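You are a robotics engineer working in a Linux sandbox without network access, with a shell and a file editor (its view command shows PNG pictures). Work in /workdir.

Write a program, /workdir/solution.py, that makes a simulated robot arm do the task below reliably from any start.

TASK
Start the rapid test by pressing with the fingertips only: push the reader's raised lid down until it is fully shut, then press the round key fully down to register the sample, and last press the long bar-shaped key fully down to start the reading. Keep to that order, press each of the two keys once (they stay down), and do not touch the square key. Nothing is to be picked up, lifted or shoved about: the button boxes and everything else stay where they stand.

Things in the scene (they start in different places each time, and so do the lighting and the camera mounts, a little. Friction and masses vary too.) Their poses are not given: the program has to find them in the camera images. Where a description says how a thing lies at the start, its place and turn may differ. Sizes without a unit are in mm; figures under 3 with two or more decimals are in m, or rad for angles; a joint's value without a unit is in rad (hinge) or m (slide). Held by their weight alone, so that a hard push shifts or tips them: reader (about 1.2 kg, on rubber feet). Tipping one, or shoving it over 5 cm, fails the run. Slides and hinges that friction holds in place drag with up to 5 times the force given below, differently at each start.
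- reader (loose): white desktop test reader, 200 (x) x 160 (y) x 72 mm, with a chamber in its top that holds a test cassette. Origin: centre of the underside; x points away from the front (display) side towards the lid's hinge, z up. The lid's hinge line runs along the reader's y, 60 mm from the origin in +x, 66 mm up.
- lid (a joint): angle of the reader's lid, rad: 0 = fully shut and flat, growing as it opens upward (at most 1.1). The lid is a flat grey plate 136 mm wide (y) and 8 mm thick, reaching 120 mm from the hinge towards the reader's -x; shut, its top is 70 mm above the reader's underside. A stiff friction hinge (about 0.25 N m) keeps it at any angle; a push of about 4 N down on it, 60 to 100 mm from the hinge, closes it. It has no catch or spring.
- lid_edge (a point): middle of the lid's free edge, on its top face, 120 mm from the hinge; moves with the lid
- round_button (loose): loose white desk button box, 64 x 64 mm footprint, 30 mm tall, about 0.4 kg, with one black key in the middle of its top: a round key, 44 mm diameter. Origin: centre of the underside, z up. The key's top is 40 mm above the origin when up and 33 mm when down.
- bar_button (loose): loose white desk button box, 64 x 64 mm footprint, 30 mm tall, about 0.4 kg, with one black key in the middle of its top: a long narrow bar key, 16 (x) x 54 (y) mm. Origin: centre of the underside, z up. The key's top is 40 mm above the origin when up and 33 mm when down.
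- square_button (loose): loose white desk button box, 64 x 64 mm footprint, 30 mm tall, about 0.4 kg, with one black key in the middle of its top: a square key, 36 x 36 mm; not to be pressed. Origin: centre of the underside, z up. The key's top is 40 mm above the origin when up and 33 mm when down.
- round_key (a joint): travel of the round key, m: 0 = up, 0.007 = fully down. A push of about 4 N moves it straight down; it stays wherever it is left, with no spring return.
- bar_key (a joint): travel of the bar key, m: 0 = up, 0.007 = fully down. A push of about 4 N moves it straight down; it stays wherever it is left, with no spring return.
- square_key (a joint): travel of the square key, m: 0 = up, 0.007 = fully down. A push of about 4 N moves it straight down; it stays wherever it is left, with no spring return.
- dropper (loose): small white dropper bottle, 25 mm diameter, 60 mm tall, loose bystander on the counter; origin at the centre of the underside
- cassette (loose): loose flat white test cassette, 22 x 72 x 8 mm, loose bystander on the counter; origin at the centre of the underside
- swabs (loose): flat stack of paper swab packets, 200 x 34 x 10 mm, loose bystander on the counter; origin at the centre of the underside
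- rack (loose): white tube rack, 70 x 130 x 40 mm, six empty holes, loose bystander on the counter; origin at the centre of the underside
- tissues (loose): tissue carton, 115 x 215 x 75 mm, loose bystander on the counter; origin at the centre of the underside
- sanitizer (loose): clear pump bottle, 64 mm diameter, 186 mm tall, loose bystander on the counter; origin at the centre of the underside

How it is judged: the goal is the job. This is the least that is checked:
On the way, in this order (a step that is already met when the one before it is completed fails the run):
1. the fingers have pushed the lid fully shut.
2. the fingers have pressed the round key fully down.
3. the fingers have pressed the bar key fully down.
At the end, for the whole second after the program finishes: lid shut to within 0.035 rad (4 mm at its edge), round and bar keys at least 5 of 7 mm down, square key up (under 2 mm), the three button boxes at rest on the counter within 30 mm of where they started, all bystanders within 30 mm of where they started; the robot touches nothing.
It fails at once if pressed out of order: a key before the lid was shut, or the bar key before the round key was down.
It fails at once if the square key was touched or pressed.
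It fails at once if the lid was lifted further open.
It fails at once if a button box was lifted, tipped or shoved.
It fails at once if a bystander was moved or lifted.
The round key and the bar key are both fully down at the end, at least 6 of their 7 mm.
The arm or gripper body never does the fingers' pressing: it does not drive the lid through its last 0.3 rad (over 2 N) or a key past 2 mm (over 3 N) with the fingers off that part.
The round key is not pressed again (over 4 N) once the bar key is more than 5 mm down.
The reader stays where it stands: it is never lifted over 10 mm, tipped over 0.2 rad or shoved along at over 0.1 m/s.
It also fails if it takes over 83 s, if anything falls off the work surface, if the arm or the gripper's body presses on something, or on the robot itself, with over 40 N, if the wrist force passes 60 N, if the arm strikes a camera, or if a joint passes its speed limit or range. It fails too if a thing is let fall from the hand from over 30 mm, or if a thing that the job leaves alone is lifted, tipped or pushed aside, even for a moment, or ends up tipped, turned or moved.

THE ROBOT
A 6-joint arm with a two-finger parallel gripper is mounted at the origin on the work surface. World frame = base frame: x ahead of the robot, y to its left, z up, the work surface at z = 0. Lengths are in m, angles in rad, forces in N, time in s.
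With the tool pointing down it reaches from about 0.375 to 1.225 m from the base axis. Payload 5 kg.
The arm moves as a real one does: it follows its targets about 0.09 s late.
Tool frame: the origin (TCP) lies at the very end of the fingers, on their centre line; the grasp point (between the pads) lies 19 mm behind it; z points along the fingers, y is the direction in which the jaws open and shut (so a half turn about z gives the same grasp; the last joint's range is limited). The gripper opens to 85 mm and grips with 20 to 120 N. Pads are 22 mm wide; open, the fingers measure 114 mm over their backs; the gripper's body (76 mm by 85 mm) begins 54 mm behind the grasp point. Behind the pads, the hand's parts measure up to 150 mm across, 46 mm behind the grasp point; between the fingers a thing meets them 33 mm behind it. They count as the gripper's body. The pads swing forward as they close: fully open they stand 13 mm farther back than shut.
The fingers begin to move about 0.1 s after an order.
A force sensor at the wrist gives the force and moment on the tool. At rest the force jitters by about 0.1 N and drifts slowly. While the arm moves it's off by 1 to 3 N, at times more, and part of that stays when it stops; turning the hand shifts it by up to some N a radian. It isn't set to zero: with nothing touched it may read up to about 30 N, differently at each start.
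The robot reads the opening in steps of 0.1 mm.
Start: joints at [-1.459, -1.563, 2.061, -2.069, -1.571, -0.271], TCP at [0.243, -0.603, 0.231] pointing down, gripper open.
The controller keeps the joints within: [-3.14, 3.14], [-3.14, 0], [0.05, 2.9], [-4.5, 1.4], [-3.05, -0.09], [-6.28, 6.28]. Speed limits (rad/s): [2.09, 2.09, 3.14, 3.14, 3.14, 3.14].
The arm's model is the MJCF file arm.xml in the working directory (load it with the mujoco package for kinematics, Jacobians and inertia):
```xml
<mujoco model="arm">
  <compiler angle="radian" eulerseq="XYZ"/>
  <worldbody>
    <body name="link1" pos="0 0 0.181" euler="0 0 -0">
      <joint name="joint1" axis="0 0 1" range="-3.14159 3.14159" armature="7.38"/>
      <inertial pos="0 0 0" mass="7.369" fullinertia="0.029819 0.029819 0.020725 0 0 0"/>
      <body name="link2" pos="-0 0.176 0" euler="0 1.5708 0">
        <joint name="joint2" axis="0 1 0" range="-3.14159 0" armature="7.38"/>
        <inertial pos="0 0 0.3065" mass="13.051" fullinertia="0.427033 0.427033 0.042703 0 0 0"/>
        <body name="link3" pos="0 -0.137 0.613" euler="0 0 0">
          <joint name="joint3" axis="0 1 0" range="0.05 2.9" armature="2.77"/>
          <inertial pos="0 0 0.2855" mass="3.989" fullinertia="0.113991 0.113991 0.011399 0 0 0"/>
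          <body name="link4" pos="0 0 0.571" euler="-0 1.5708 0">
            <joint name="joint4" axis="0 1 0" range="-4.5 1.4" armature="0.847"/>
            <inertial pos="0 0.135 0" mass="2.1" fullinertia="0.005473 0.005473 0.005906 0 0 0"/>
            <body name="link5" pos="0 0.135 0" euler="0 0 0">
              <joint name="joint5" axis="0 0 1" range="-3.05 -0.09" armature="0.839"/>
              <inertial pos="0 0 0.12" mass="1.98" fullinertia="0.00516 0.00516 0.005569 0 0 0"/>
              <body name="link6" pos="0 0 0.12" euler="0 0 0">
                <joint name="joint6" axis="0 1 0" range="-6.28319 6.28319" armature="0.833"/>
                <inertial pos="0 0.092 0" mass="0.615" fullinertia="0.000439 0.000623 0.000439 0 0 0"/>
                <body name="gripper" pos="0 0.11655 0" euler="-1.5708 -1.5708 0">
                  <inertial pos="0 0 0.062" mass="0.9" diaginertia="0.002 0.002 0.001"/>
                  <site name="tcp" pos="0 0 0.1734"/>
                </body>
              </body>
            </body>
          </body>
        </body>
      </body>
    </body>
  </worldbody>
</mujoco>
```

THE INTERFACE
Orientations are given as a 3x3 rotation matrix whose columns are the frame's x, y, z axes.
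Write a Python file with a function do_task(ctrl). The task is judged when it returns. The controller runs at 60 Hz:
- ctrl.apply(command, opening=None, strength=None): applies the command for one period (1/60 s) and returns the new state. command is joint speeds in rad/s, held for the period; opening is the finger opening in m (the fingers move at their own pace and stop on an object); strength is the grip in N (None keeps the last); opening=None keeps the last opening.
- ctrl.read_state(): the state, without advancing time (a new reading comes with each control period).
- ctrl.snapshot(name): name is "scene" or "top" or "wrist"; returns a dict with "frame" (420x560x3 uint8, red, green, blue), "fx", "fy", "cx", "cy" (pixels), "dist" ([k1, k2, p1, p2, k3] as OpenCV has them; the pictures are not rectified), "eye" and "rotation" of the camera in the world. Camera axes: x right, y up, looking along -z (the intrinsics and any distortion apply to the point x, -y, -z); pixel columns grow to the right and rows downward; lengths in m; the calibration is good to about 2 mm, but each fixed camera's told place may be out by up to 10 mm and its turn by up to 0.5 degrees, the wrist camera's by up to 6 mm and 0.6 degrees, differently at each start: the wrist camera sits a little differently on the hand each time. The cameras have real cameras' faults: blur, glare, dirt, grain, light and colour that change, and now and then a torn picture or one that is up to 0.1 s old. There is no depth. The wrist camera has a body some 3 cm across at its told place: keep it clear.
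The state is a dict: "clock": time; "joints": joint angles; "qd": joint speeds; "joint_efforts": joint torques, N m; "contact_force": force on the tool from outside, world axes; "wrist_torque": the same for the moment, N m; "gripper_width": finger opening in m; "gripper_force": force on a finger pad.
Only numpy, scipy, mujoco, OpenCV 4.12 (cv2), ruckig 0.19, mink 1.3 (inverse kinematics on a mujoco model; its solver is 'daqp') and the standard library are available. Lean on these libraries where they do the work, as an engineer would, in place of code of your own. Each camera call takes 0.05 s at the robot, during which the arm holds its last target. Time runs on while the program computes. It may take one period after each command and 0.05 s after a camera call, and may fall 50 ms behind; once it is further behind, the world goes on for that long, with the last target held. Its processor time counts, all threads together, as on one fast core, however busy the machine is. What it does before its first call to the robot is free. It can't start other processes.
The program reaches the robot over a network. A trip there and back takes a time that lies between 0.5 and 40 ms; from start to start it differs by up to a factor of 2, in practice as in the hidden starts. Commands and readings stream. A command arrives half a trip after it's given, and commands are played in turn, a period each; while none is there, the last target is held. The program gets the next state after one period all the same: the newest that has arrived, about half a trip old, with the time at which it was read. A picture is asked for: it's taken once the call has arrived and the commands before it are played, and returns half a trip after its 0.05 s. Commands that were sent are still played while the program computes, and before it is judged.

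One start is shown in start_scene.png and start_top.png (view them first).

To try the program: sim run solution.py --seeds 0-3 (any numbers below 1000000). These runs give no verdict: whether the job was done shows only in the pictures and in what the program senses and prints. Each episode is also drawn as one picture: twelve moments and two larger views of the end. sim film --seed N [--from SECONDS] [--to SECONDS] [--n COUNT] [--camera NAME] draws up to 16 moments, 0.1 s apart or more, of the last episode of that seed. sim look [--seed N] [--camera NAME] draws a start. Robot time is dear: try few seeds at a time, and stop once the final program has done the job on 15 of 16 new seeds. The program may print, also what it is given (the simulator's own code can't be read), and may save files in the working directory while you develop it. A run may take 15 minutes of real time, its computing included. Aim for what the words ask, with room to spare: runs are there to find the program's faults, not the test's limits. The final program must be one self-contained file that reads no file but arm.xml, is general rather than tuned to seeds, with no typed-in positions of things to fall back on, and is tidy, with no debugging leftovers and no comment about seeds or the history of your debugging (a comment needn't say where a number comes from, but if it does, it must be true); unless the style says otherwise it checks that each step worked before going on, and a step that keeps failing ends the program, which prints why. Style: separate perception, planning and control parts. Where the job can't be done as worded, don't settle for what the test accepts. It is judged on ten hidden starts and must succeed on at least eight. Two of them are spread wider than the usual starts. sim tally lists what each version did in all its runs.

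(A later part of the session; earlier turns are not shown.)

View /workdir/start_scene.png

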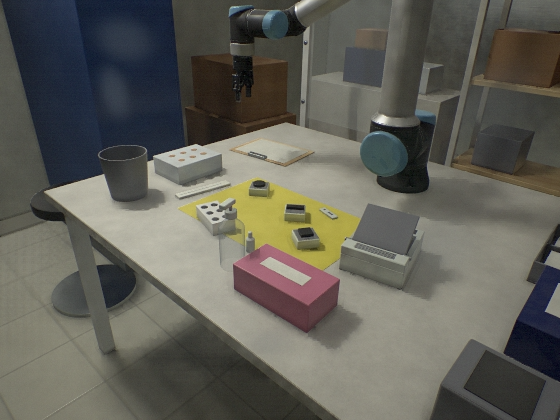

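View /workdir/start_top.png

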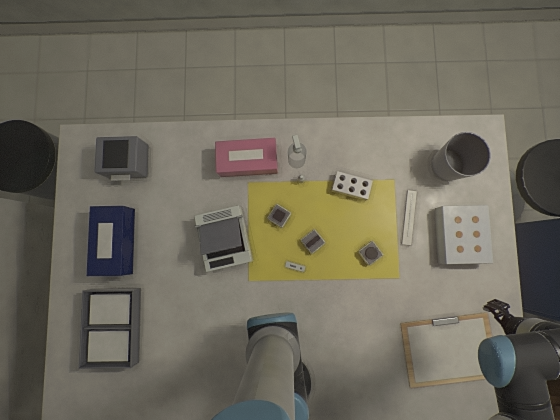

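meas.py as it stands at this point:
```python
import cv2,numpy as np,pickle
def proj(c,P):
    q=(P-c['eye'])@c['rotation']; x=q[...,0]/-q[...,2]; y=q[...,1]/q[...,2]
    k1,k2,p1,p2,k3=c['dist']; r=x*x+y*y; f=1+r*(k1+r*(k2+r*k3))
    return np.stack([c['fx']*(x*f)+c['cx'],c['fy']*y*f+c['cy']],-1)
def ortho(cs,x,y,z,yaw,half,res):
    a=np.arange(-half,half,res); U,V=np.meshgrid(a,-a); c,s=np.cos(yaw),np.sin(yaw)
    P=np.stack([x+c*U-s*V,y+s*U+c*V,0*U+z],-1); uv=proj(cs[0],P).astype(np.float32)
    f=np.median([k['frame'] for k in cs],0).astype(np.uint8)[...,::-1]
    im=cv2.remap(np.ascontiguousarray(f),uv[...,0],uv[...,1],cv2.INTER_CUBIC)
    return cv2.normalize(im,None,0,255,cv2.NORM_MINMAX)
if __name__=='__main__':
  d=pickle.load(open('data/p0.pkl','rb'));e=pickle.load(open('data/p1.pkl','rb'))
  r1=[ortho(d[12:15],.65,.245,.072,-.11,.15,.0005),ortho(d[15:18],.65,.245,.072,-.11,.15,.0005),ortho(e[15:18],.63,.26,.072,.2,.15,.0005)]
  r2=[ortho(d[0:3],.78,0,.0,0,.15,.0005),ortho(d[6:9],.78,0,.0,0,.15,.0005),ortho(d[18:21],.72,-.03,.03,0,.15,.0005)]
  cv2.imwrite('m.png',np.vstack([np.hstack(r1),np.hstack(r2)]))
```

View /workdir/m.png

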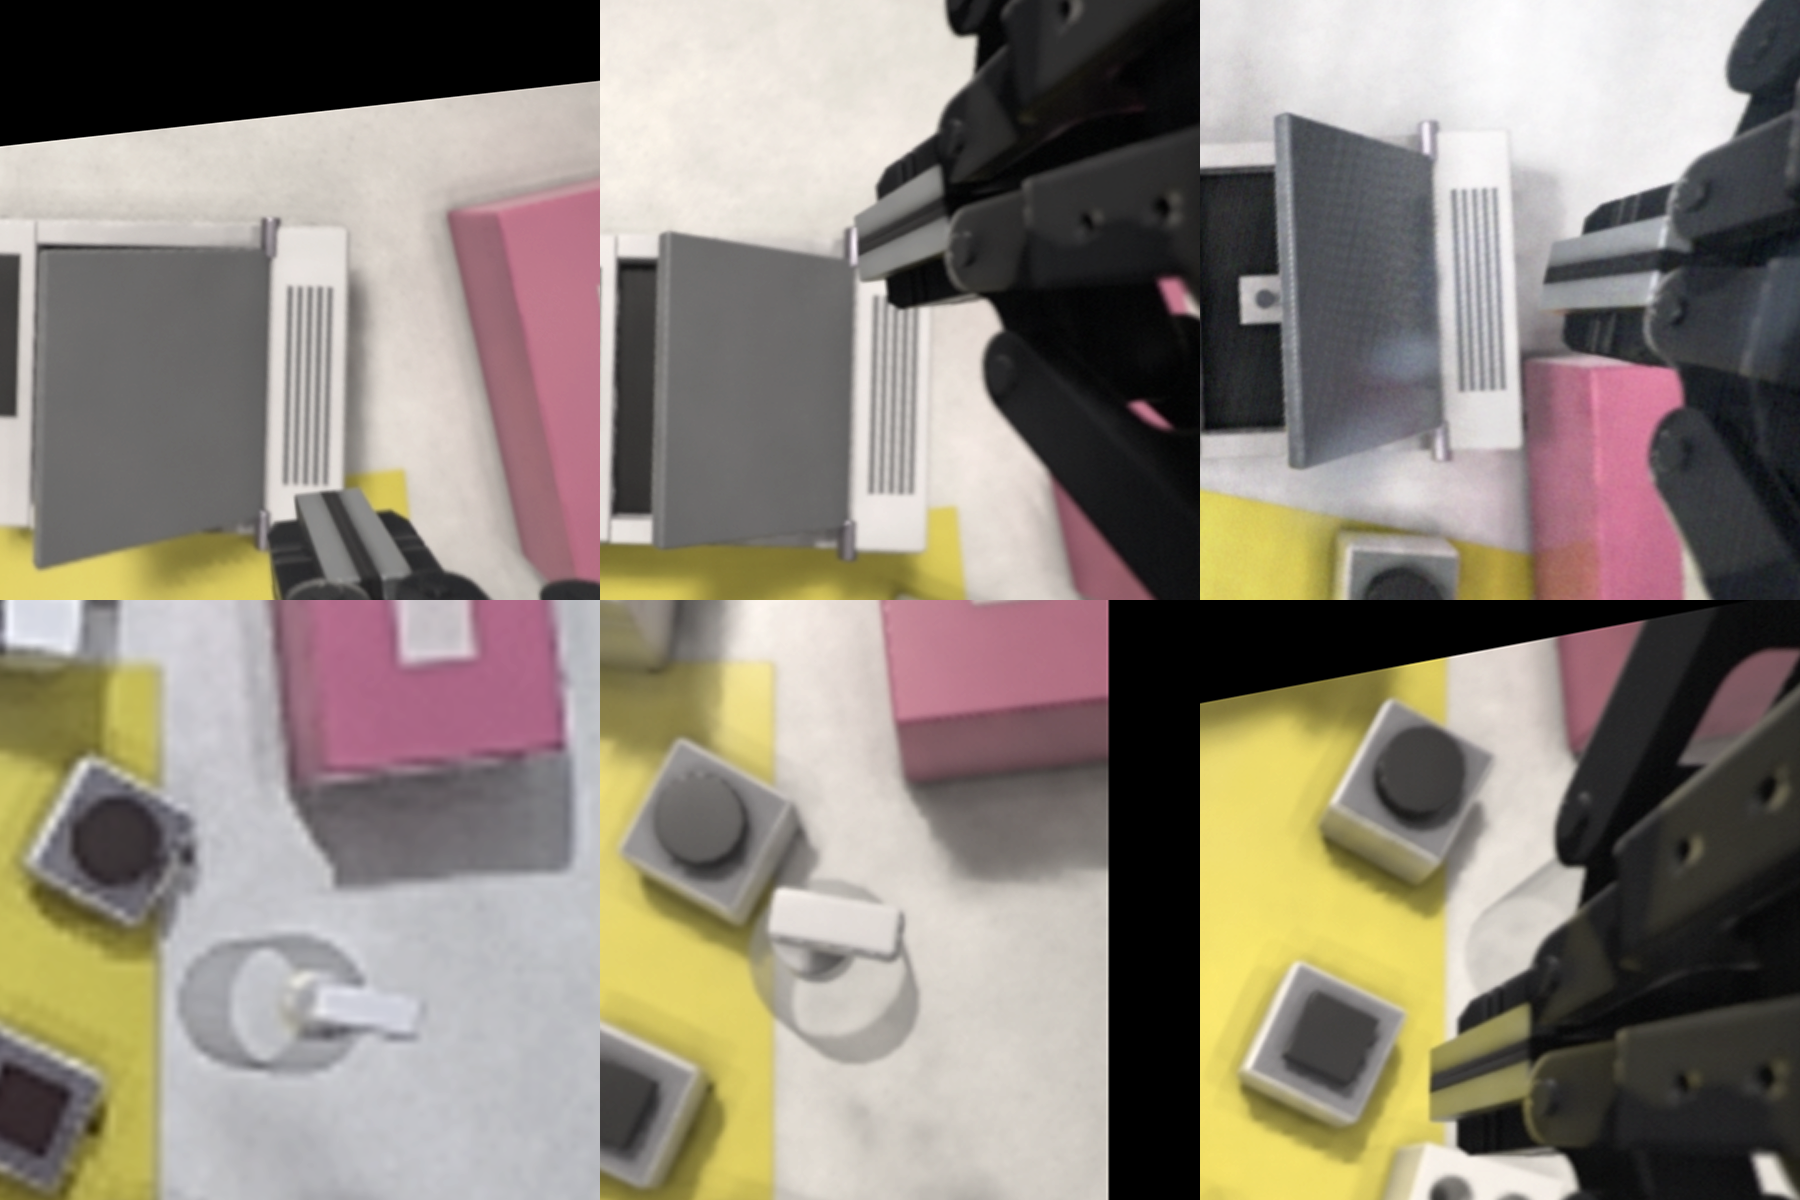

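```bash
cd /workdir; cat > m2.py <<'E'
from meas import *
d=pickle.load(open('data/p0.pkl','rb'));e=pickle.load(open('data/p1.pkl','rb'))
def grid(im,res,half):
    n=im.shape[0]
    for v in np.arange(-half,half,.02):
        p=int(round((v+half)/res)); cv2.line(im,(p,0),(p,8),(0,0,255)); cv2.line(im,(0,p),(8,p),(0,0,255))
    return im
r1=[ortho(d[12:15],.569,.213,.072,-.135,.12,.0004),ortho(d[15:18],.563,.208,.072,-.135,.12,.0004),ortho(e[12:15],.577,.265,.072,.22,.12,.0004)]
r2=[ortho(d[18:21],.70,-.098,.03,-.3,.06,.0002),ortho(e[15:18],.635,.08,.03,.05,.06,.0002),cv2.resize(np.median([k['frame'] for k in d[3:6]],0).astype(np.uint8)[195:295,200:300,::-1],None,fx=6,fy=6,interpolation=cv2.INTER_CUBIC)]
cv2.imwrite('m.png',np.vstack([np.hstack(r1),np.hstack(r2)]))
for z in (0,.1,.12,.13,.14,.16,.186):print(z,(proj(d[3],np.array([.752,-.05,z]))-[200,195])*6+[1200,600], proj(d[0],np.array([.752,-.05,z])))
E
python m2.py
```

View /workdir/m.png

```text
0 [1498.24976378 1065.96585743] [285.40871989 173.79556951]
0.1 [1489.83810794  868.63495886] [285.51474002 167.12965272]
0.12 [1488.06729624  827.12815293] [285.53808284 165.66239526]
0.13 [1487.17011001  806.10512065] [285.55005096 164.91017148]
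0.14 [1486.26491596  784.89913778] [285.56222362 164.14512973]
0.16 [1484.43003459  741.92843935] [285.58720385 162.57526318]
0.186 [1481.99453595  684.92431393] [285.62100651 160.45121058]
```

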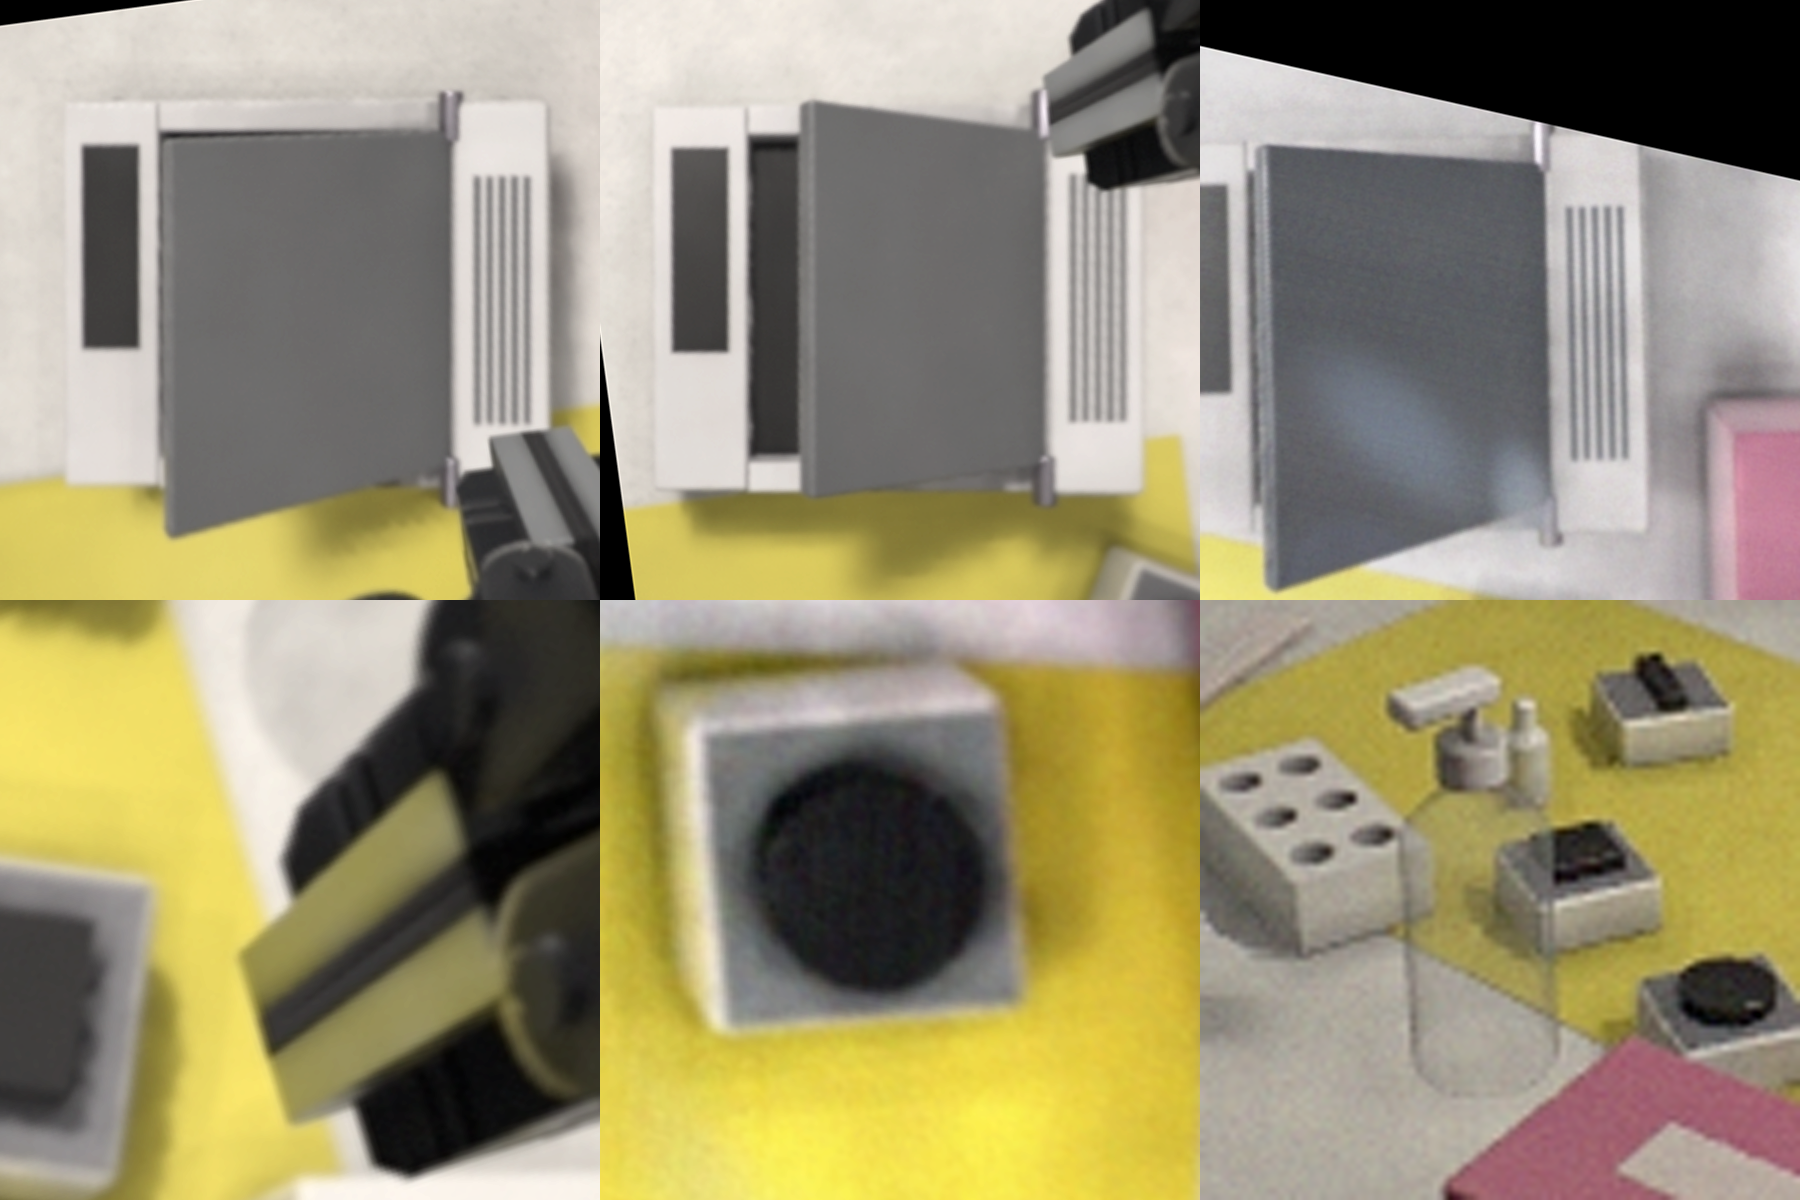

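```bash
cd /workdir; cat > solution.py <<'E'
"""Start the rapid test: shut the reader's lid, press the round key, then the bar key.

Perception  finds things by matching outline models to image edges: roughly in the top
            camera, then exactly in wrist views from opposite sides, which also show how
            the wrist camera really sits on the hand.
Planning    turns the poses into viewpoints, the lid's arc and a clear turn of the hand.
Control     moves the downward-pointing tool and presses under a force guard.

A tool pose is (x, y, z, yaw), yaw being the heading of the tool's x axis (the camera side).
"""
from dataclasses import dataclass, field

import cv2
import mink
import mujoco
import numpy as np
import ruckig
from scipy.optimize import least_squares
from scipy.spatial.transform import Rotation

cv2.setNumThreads(1)

REACH = (0.375, 1.225)
HINGE = np.array([0.060, 0.0, 0.066])
LID_LENGTH, LID_WIDTH, LID_THICKNESS, LID_MAX_ANGLE = 0.120, 0.136, 0.008, 1.1
LID_SHUT_TOP = 0.070
BOX_TOP, KEY_UP, KEY_DOWN = 0.030, 0.040, 0.033
BOTTLE_RADIUS = 0.032
PAD_HALF_WIDTH = 0.011
FINGERS_OPEN, FINGERS_SHUT = 0.085, 0.0
KEY_KINDS = ("round", "bar", "square")


class TaskError(Exception):
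    """A step failed, so the task cannot go on."""


def turn(yaw):
    c, s = np.cos(yaw), np.sin(yaw)
    return np.array([[c, -s, 0.0], [s, c, 0.0], [0.0, 0.0, 1.0]])


def tool_rotation(yaw):
    return turn(yaw) @ np.diag([1.0, -1.0, -1.0])


def wrap(angle):
    return (angle + np.pi) % (2 * np.pi) - np.pi


def lid_axes(angle):
    """Columns, in the reader's frame: towards the hinge, along it, out of the lid's top."""
    c, s = np.cos(angle), np.sin(angle)
    return np.array([[c, 0.0, s], [0.0, 1.0, 0.0], [-s, 0.0, c]])


# ------------------------------------------------------------------ perception: models
# An outline is an (n, 2, 3) array: for each sample a point on an edge and the edge's
# direction, running anticlockwise around the darker side.

def rectangle(x0, x1, y0, y1, sides=(0, 1, 2, 3), spacing=0.004):
    """Outline of a rectangle at z = 0; sides 0 to 3 face -y, +x, +y and -x."""
    corners = np.array([[x0, y0, 0], [x1, y0, 0], [x1, y1, 0], [x0, y1, 0], [x0, y0, 0]])
    samples = []
    for side in sides:
        span = corners[side + 1] - corners[side]
        length = np.linalg.norm(span)
        count = round(length / spacing)
        samples += [(corners[side] + span * (i + 0.5) / count, span / length) for i in range(count)]
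    return np.array(samples)


def circle(radius, count=36):
    a = np.arange(count) * 2 * np.pi / count
    c, s, zero = np.cos(a), np.sin(a), np.zeros(count)
    return np.stack([radius * np.c_[c, s, zero], np.c_[-s, c, zero]], axis=1)


def placed(outline, origin, axes=np.eye(3)):
    moved = outline @ axes.T
    moved[:, 0] += origin
    return moved


def silhouette(outline, bottom, top, eye):
    """The outline of a prism as seen from eye: the foot of visible walls, else their top."""
    outward = np.c_[outline[:, 1, 1], -outline[:, 1, 0]]
    wall_visible = np.sum((eye[:2] - outline[:, 0, :2]) * outward, axis=1) > 0
    seen = outline.copy()
    seen[:, 0, 2] = np.where(wall_visible, bottom, top)
    return seen


BOX_PLATE = placed(rectangle(-0.029, 0.029, -0.029, 0.029), [0, 0, BOX_TOP])
KEYS = {"round": circle(0.022),
        "bar": rectangle(-0.008, 0.008, -0.027, 0.027),
        "square": rectangle(-0.018, 0.018, -0.018, 0.018)}
READER_MARKS = np.concatenate([
    placed(rectangle(-0.093, -0.069, -0.022, 0.062), [0, 0, 0.0625]),  # display
    placed(rectangle(0.070, 0.092, -0.050, 0.050, sides=(0, 2)), [0, 0, 0.072]),  # vents' ends
    placed(rectangle(0.0, 0.062, -0.064, 0.064, sides=(1,)), [0, 0, 0.072]),  # deck behind the lid
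])
READER_CHAMBER = placed(rectangle(-0.060, 0.060, -0.068, 0.068, sides=(0, 2, 3)), [0, 0, 0.066])
LID_SIDES = rectangle(-LID_LENGTH, 0.0, -LID_WIDTH / 2, LID_WIDTH / 2, sides=(0, 2))


@dataclass
class Thing:
    """The reader (pose: x, y, yaw, lid angle) or a button box (pose: x, y, yaw)."""
    kind: str
    pose: np.ndarray
    score: float
    sightings: list = field(default_factory=list)  # (view, pose as that view alone gives it)


def outline_of(kind, pose, eye):
    """World outline of a thing, as seen from eye."""
    origin, axes = np.array([pose[0], pose[1], 0.0]), turn(pose[2])
    eye = (eye - origin) @ axes
    if kind == "reader":
        lid = lid_axes(pose[3])
        sides = silhouette(LID_SIDES, -LID_THICKNESS / 2, LID_THICKNESS / 2, (eye - HINGE) @ lid)
        parts = [READER_MARKS, placed(sides, HINGE, lid)]
    else:
        parts = [BOX_PLATE, silhouette(KEYS[kind], BOX_TOP, KEY_UP, eye)]
    return placed(np.concatenate(parts), origin, axes)


# ------------------------------------------------------------------ perception: images

def gradient(image, sigma):
    smooth = cv2.GaussianBlur(image, (0, 0), sigma)
    return np.dstack([cv2.Sobel(smooth, cv2.CV_32F, 1, 0), cv2.Sobel(smooth, cv2.CV_32F, 0, 1)]) / 8


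def edge_directions(grad, valid):
    """Gradients scaled to unit length where they stand out of the noise."""
    size = np.linalg.norm(grad, axis=2)
    floor = max(3 * np.median(size[valid]), 0.004) if valid.any() else 1.0
    return (grad * (valid / np.hypot(size, floor))[..., None]).astype(np.float32)


def sample(image, pixels):
    """Bilinear samples at an (n, m, 2) array of pixel positions; zero outside the image."""
    return cv2.remap(image, pixels.astype(np.float32), None, cv2.INTER_LINEAR)


class View:
    """The median of several shots from one standing camera."""

    def __init__(self, shots, on_wrist):
        told = shots[-1]
        self.focal = np.array([told["fx"], told["fy"]])
        self.centre = np.array([told["cx"], told["cy"]])
        self.dist = np.asarray(told["dist"])
        self.told_eye, self.told_axes = np.asarray(told["eye"]), np.asarray(told["rotation"])
        self.set_mount(np.zeros(6))
        # Red and green only: the yellow mat is then as bright as the counter.
        grey = np.median([s["frame"][..., :2].mean(axis=2, dtype=np.float32) for s in shots], axis=0)
        self.image = np.log(grey + 10)
        self.valid = np.zeros(grey.shape, np.float32)
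        self.valid[3:-3, 3:-3] = 1
        if on_wrist:  # the open fingers
            self.valid[250:, :220] = self.valid[250:, 430:] = self.valid[380:] = 0
        self.grad = gradient(self.image, 1.0) * self.valid[..., None]
        self.edges = edge_directions(self.grad, self.valid > 0)

    def set_mount(self, mount):
        """Correct the told camera pose by a shift and a rotation vector in its own frame."""
        self.eye = self.told_eye + self.told_axes @ mount[:3]
        self.axes = self.told_axes @ Rotation.from_rotvec(mount[3:]).as_matrix()

    def project(self, points):
        local = (points - self.eye) @ self.axes
        x, y = -local[..., 0] / local[..., 2], local[..., 1] / local[..., 2]
        if self.dist.any():
            k1, k2, p1, p2, k3 = self.dist
            r2 = np.minimum(x * x + y * y, 1.5)
            radial = 1 + r2 * (k1 + r2 * (k2 + r2 * k3))
            x, y = (x * radial + 2 * p1 * x * y + p2 * (r2 + 2 * x * x),
                    y * radial + 2 * p2 * x * y + p1 * (r2 + 2 * y * y))
        return np.stack([x, y], axis=-1) * self.focal + self.centre

    def project_outline(self, outline):
        """Pixels of an outline and their unit normals towards the bright side."""
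        pixels = self.project(outline[..., 0, :])
        along = self.project(outline[..., 0, :] + 0.001 * outline[..., 1, :]) - pixels
        normals = np.stack([-along[..., 1], along[..., 0]], axis=-1)
        return pixels, normals / np.linalg.norm(normals, axis=-1, keepdims=True)

    def agreement(self, outline):
        """For each sample, how well the image's edge agrees with it, from -1 to 1."""
        pixels, normals = self.project_outline(outline)
        edges = sample(self.edges, pixels.reshape(-1, pixels.shape[-2], 2)).reshape(pixels.shape)
        return np.sum(edges * normals, axis=-1)

    def nearest_edges(self, outline, radius):
        """Edge pixels within radius of each sample: positions, normals and weights."""
        pixels, normals = self.project_outline(outline)
        step = 0.25
        offsets = np.arange(-radius, radius + step / 2, step)
        probes = pixels[:, None] + offsets[:, None] * normals[:, None]
        strength = np.einsum("nmk,nk->nm", sample(self.grad, probes), normals)
        best = np.argmax(strength * np.exp(-0.5 * (offsets / radius) ** 2), axis=1)
        found = probes[np.arange(len(best)), best]
        weights = np.sum(sample(self.edges, found[None])[0] * normals, axis=1).clip(0) ** 2
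        return found, normals, weights * (best > 0) * (best < len(offsets) - 1)


class PlanView:
    """A view resampled on a horizontal plane, for finding flat outlines at any place and turn."""

    def __init__(self, view, low, high, height, cell):
        self.cell = cell
        xs, ys = np.arange(low[0], high[0], cell), np.arange(low[1], high[1], cell)
        self.points = np.stack(np.broadcast_arrays(xs[None], ys[:, None], height), axis=-1)
        pixels = view.project(self.points)
        valid = cv2.erode(sample(view.valid, pixels), np.ones((7, 7))) > 0.99
        self.edges = edge_directions(gradient(sample(view.image, pixels), 1.0), valid)

    def match(self, outline, yaws):
        """Best mean agreement at each cell, and the yaw that gives it."""
        half = int(np.linalg.norm(outline[:, 0, :2], axis=1).max() / self.cell) + 2
        padded = np.pad(self.edges, ((half, half), (half, half), (0, 0)))
        scores = []
        for yaw in yaws:
            turned = outline @ turn(yaw).T
            cols, rows = np.round(turned[:, 0, :2] / self.cell + half).astype(int).T
            template = np.zeros((2 * half + 1, 2 * half + 1, 2), np.float32)
            np.add.at(template, (rows, cols), np.c_[turned[:, 1, 1], -turned[:, 1, 0]] / len(outline))
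            scores.append(cv2.matchTemplate(padded, template, cv2.TM_CCORR))
        return np.max(scores, axis=0), np.asarray(yaws)[np.argmax(scores, axis=0)]

    def peaks(self, kind, outline, yaws, count, apart):
        score, yaw = self.match(outline, yaws)
        found = []
        for _ in range(count):
            cell = np.unravel_index(np.argmax(score), score.shape)
            xy = self.points[cell][:2]
            found.append(Thing(kind, np.r_[xy, yaw[cell]], float(score[cell])))
            score[np.linalg.norm(self.points[..., :2] - xy, axis=-1) < apart] = -1
        return found


# ------------------------------------------------------------------ perception: finding things

def distance(a, b):
    return float(np.linalg.norm(a.pose[:2] - b.pose[:2]))


def find_readers(view, low, high, cell, count):
    """Likely reader poses within a region, best first, without the lid angle."""
    plan = PlanView(view, low, high, 0.066, cell)
    outline = np.concatenate([READER_MARKS, READER_CHAMBER[::3]])
    return plan.peaks("reader", outline, np.radians(np.arange(-180, 180, 4)), count, 0.1)


def find_boxes(view, low, high, cell, count):
    """Likely button boxes within a region, best first."""
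    plan = PlanView(view, low, high, (BOX_TOP + KEY_UP) / 2, cell)
    found = []
    for kind in KEY_KINDS:
        yaws = np.radians(np.arange(0, 180 if kind == "bar" else 90, 7.5))
        found += plan.peaks(kind, np.concatenate([BOX_PLATE, KEYS[kind]]), yaws, count, 0.05)
    distinct = []
    for box in sorted(found, key=lambda b: -b.score):
        if all(distance(box, other) > 0.05 for other in distinct):
            distinct.append(box)
    return distinct[:count]


def edge_errors(view, kind, pose, match):
    found, normals, weights = match
    pixels = view.project(outline_of(kind, pose, view.told_eye)[:, 0])
    return weights * np.sum((pixels - found) * normals, axis=1)


def fit_pose(view, kind, pose):
    """Pull a rough pose onto the edges of one view."""
    for radius in (5, 3, 2):
        match = view.nearest_edges(outline_of(kind, pose, view.eye), radius)
        pose = least_squares(lambda p: edge_errors(view, kind, p, match), pose,
                             loss="soft_l1", f_scale=0.5, x_scale="jac", max_nfev=8).x
    return Thing(kind, pose, float(view.agreement(outline_of(kind, pose, view.eye)).mean()))


def measure_reader(view, near):
    rough = find_readers(view, near - 0.16, near + 0.16, 0.002, 1)[0].pose
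    angles = np.arange(0.0, LID_MAX_ANGLE + 0.05, 0.02)
    outlines = np.array([outline_of("reader", np.r_[rough, a], view.eye) for a in angles])
    return fit_pose(view, "reader", np.r_[rough, angles[np.argmax(view.agreement(outlines).mean(axis=1))]])


def measure_box(view, near):
    """The best-fitting kind of box near a place, and its lead over the other kinds."""
    rough = find_boxes(view, near - 0.07, near + 0.07, 0.0015, 1)[0].pose
    trials = [(kind, rough) for kind in KEY_KINDS] + [("bar", rough + [0, 0, np.pi / 2])]
    fits = sorted((fit_pose(view, kind, pose) for kind, pose in trials), key=lambda t: -t.score)
    return fits[0], fits[0].score - max(t.score for t in fits if t.kind != fits[0].kind)


def adjust_together(things):
    """Fit all poses and the wrist camera's mount to all sightings.

    Returns the mount correction and the RMS distance, in pixels, of the edges from the fit.
    """
    mount_spread = np.r_[[0.004] * 3, [0.007] * 3]
    splits = np.cumsum([6] + [len(t.pose) for t in things])[:-1]
    matches = []
    for i, thing in enumerate(things):
        for view, pose in thing.sightings:
            view.set_mount(np.zeros(6))
            matches.append((i, view, view.nearest_edges(outline_of(thing.kind, pose, view.eye), 2)))

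    def errors(values):
        mount, *poses = np.split(values, splits)
        rows = [mount / mount_spread]
        for i, view, match in matches:
            view.set_mount(mount)
            rows.append(edge_errors(view, things[i].kind, poses[i], match))
        return np.concatenate(rows)

    start = np.concatenate([np.zeros(6)] + [t.pose for t in things])
    rough = least_squares(errors, start, x_scale="jac", max_nfev=5).x
    values = least_squares(errors, rough, loss="soft_l1", f_scale=0.5, x_scale="jac", max_nfev=10).x
    mount, *poses = np.split(values, splits)
    for thing, pose in zip(things, poses):
        thing.pose = pose
    return mount, float(np.sqrt(np.mean(errors(values)[6:] ** 2)))
E
cat > t1.py <<'E'
from solution import *
import pickle,glob,time
d=pickle.load(open('data/p0.pkl','rb'))
tiles=[]
for i in range(10,46):
    c=dict(d[0]); c['frame']=cv2.imread(f'tops/{i}.png')[...,::-1]; v=View([c],False)
    t=time.process_time()
    R=find_readers(v,[.3,-.9],[1.2,.9],.004,3); t1=time.process_time(); B=find_boxes(v,[.3,-.9],[1.2,.9],.003,6)
    print(i,'%.2f %.2f'%(t1-t,time.process_time()-t1),[round(r.score,2) for r in R],R[0].pose.round(2),[(b.kind[0],round(b.score,2)) for b in B])
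    im=np.ascontiguousarray(c['frame'][...,::-1])
    for p in v.project(placed(READER_MARKS,[*R[0].pose[:2],0],turn(R[0].pose[2]))[:,0]): im[int(p[1]+.5),int(p[0]+.5)]=(0,255,0)
    for k,b in enumerate(B):
        p=v.project(np.r_[b.pose[:2],.035]).astype(int); cv2.putText(im,str(k)+b.kind[0],(p[0]+6,p[1]),0,.45,(0,0,255))
    tiles.append(im[110:320,120:440])
cv2.imwrite('m.png',np.vstack([np.hstack(tiles[i:i+6]) for i in range(0,36,6)]))
for k in (0,1):
  d=pickle.load(open(f'data/p{k}.pkl','rb'))
  for j in (12,15):
    t=time.process_time();print(measure_reader(View(d[j:j+3],True),np.array([.57,.24])),time.process_time()-t)
d=pickle.load(open(f'data/p0.pkl','rb'))
for n in ([.71,.03],[.67,-.09]):
    t=time.process_time();print(measure_box(View(d[6:9],True),np.array(n)),time.process_time()-t)
E
OMP_NUM_THREADS=1 python t1.py
```

View /workdir/m.png

```text
10 1.97 2.01 [0.93, 0.64, 0.61] [ 0.5   0.14 -0.42] [('r', 0.9), ('r', 0.9), ('b', 0.73), ('b', 0.7), ('s', 0.66), ('r', 0.65)]
11 1.88 1.79 [0.9, 0.59, 0.57] [ 0.59  0.11 -0.91] [('r', 0.85), ('b', 0.84), ('r', 0.79), ('b', 0.68), ('b', 0.64), ('r', 0.61)]
12 1.57 1.76 [0.92, 0.66, 0.64] [0.54 0.34 0.07] [('r', 0.89), ('r', 0.89), ('b', 0.77), ('b', 0.76), ('b', 0.74), ('b', 0.71)]
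13 1.57 1.46 [0.88, 0.69, 0.56] [ 0.59  0.3  -0.35] [('r', 0.85), ('b', 0.84), ('r', 0.83), ('r', 0.65), ('r', 0.64), ('r', 0.63)]
14 1.84 1.73 [0.89, 0.69, 0.59] [0.48 0.3  0.21] [('r', 0.9), ('r', 0.83), ('b', 0.74), ('b', 0.66), ('r', 0.64), ('b', 0.63)]
15 2.06 1.66 [0.9, 0.75, 0.63] [0.52 0.35 0.21] [('r', 0.93), ('r', 0.88), ('b', 0.85), ('b', 0.66), ('r', 0.66), ('b', 0.64)]
16 1.68 1.73 [0.9, 0.61, 0.59] [ 0.58  0.17 -0.35] [('r', 0.88), ('r', 0.83), ('b', 0.75), ('b', 0.73), ('b', 0.72), ('b', 0.66)]
17 1.75 1.99 [0.94, 0.62, 0.61] [ 0.58  0.09 -0.56] [('r', 0.85), ('r', 0.84), ('r', 0.78), ('r', 0.71), ('s', 0.68), ('s', 0.65)]
18 2.08 1.91 [0.91, 0.61, 0.57] [ 0.52  0.22 -0.49] [('r', 0.92), ('r', 0.86), ('b', 0.86), ('b', 0.7), ('r', 0.67), ('s', 0.63)]
19 1.96 1.58 [0.89, 0.61, 0.6] [ 0.53  0.28 -0.56] [('r', 0.92), ('r', 0.91), ('b', 0.86), ('b', 0.77), ('b', 0.74), ('b', 0.68)]
20 1.40 1.62 [0.91, 0.64, 0.59] [0.47 0.2  0.07] [('r', 0.94), ('b', 0.83), ('r', 0.83), ('b', 0.63), ('b', 0.6), ('s', 0.59)]
21 1.45 1.37 [0.88, 0.69, 0.6] [ 0.56  0.36 -0.56] [('r', 0.9), ('r', 0.86), ('b', 0.78), ('b', 0.72), ('b', 0.67), ('r', 0.67)]
22 1.19 1.23 [0.9, 0.72, 0.62] [0.6  0.28 0.  ] [('r', 0.92), ('b', 0.91), ('b', 0.71), ('r', 0.7), ('r', 0.69), ('b', 0.69)]
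23 1.25 1.35 [0.9, 0.69, 0.61] [ 0.62  0.14 -0.35] [('r', 0.93), ('r', 0.84), ('b', 0.81), ('b', 0.71), ('b', 0.7), ('b', 0.68)]
24 1.89 1.94 [0.91, 0.74, 0.63] [ 0.48  0.27 -0.07] [('r', 0.93), ('r', 0.91), ('b', 0.89), ('b', 0.73), ('b', 0.71), ('r', 0.68)]
25 1.73 1.97 [0.85, 0.67, 0.61] [0.53 0.12 0.  ] [('r', 0.86), ('r', 0.84), ('b', 0.79), ('b', 0.69), ('s', 0.66), ('b', 0.65)]
26 2.31 2.37 [0.92, 0.58, 0.58] [0.49 0.2  0.42] [('r', 0.96), ('r', 0.91), ('b', 0.89), ('b', 0.74), ('r', 0.67), ('r', 0.67)]
27 2.12 2.29 [0.87, 0.72, 0.62] [0.49 0.22 0.35] [('r', 0.89), ('r', 0.84), ('b', 0.77), ('b', 0.7), ('b', 0.65), ('b', 0.64)]
28 1.95 2.12 [0.88, 0.71, 0.62] [ 0.54  0.22 -0.63] [('r', 0.93), ('r', 0.87), ('b', 0.77), ('b', 0.73), ('b', 0.71), ('b', 0.69)]
29 1.98 2.26 [0.89, 0.77, 0.62] [0.46 0.28 0.28] [('r', 0.92), ('r', 0.9), ('b', 0.75), ('b', 0.73), ('s', 0.7), ('b', 0.68)]
30 2.15 1.89 [0.92, 0.69, 0.63] [0.52 0.3  0.14] [('r', 0.91), ('r', 0.9), ('b', 0.84), ('b', 0.75), ('b', 0.75), ('r', 0.67)]
31 2.08 2.16 [0.91, 0.64, 0.59] [0.44 0.16 0.28] [('b', 0.92), ('r', 0.89), ('r', 0.87), ('r', 0.61), ('b', 0.61), ('r', 0.59)]
32 2.28 2.22 [0.89, 0.67, 0.64] [ 0.41  0.29 -0.28] [('r', 0.89), ('r', 0.84), ('r', 0.72), ('b', 0.71), ('r', 0.69), ('r', 0.64)]
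33 1.96 1.84 [0.91, 0.61, 0.58] [0.54 0.32 0.14] [('r', 0.95), ('r', 0.92), ('b', 0.86), ('r', 0.74), ('r', 0.68), ('r', 0.64)]
34 1.94 2.12 [0.9, 0.72, 0.63] [0.46 0.19 0.49] [('r', 0.89), ('r', 0.82), ('r', 0.73), ('b', 0.64), ('b', 0.64), ('b', 0.64)]
35 1.83 1.97 [0.93, 0.59, 0.58] [0.53 0.14 0.42] [('r', 0.96), ('b', 0.94), ('r', 0.92), ('b', 0.67), ('r', 0.65), ('r', 0.64)]
36 1.75 1.74 [0.89, 0.74, 0.58] [ 0.48  0.18 -0.56] [('r', 0.9), ('r', 0.88), ('b', 0.79), ('r', 0.72), ('b', 0.7), ('b', 0.66)]
37 1.74 1.82 [0.9, 0.62, 0.59] [0.46 0.3  0.  ] [('r', 0.93), ('r', 0.9), ('b', 0.8), ('r', 0.76), ('r', 0.67), ('b', 0.66)]
38 1.64 1.48 [0.9, 0.75, 0.63] [ 0.6   0.11 -0.14] [('r', 0.91), ('r', 0.88), ('b', 0.73), ('r', 0.71), ('b', 0.67), ('b', 0.66)]
39 1.46 1.60 [0.9, 0.74, 0.68] [ 0.5   0.28 -0.21] [('r', 0.91), ('r', 0.85), ('b', 0.82), ('b', 0.67), ('r', 0.65), ('r', 0.65)]
40 1.59 1.72 [0.9, 0.71, 0.62] [ 0.58  0.27 -0.49] [('r', 0.87), ('r', 0.84), ('b', 0.8), ('s', 0.74), ('r', 0.72), ('r', 0.7)]
41 1.70 1.62 [0.92, 0.7, 0.58] [0.52 0.24 0.49] [('b', 0.89), ('r', 0.85), ('b', 0.74), ('r', 0.71), ('r', 0.7), ('r', 0.69)]
42 1.37 1.36 [0.85, 0.69, 0.57] [0.57 0.26 0.  ] [('r', 0.88), ('r', 0.78), ('b', 0.75), ('b', 0.67), ('b', 0.66), ('r', 0.64)]
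43 1.47 1.57 [0.91, 0.59, 0.57] [0.44 0.18 0.35] [('b', 0.92), ('r', 0.91), ('r', 0.88), ('s', 0.73), ('r', 0.71), ('r', 0.67)]
44 1.59 1.63 [0.9, 0.71, 0.57] [0.5  0.26 0.7 ] [('r', 0.89), ('b', 0.87), ('r', 0.84), ('r', 0.7), ('r', 0.64), ('r', 0.64)]
45 1.47 1.55 [0.92, 0.6, 0.56] [ 0.59  0.24 -0.07] [('r', 0.93), ('r', 0.91), ('b', 0.74), ('b', 0.69), ('r', 0.66), ('b', 0.65)]
Thing(kind='reader', pose=array([ 0.57039063,  0.2137479 , -0.14346029,  0.50288781]), score=0.8565730527020531, sightings=[]) 0.8345720889999768
Thing(kind='reader', pose=array([ 0.56281496,  0.20806261, -0.14417551,  0.47893068]), score=0.855600074500932, sightings=[]) 0.9781485809999992
Thing(kind='reader', pose=array([0.53834352, 0.24151013, 0.23979839, 0.8120209 ]), score=0.9586610622798154, sightings=[]) 1.0131751920000056
Thing(kind='reader', pose=array([0.53863963, 0.24353098, 0.24262736, 0.80208972]), score=0.8942277527511218, sightings=[]) 0.8613265529999978
(Thing(kind='round', pose=array([0.68896205, 0.02798845, 1.08592465]), score=0.8656029294936147, sightings=[]), 0.2457734947825787) 0.23509011800001645
(Thing(kind='round', pose=array([ 0.64535787, -0.10347964,  1.12831578]), score=0.7205384600420581, sightings=[]), 0.008280866432902267) 0.26420337900000845
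```

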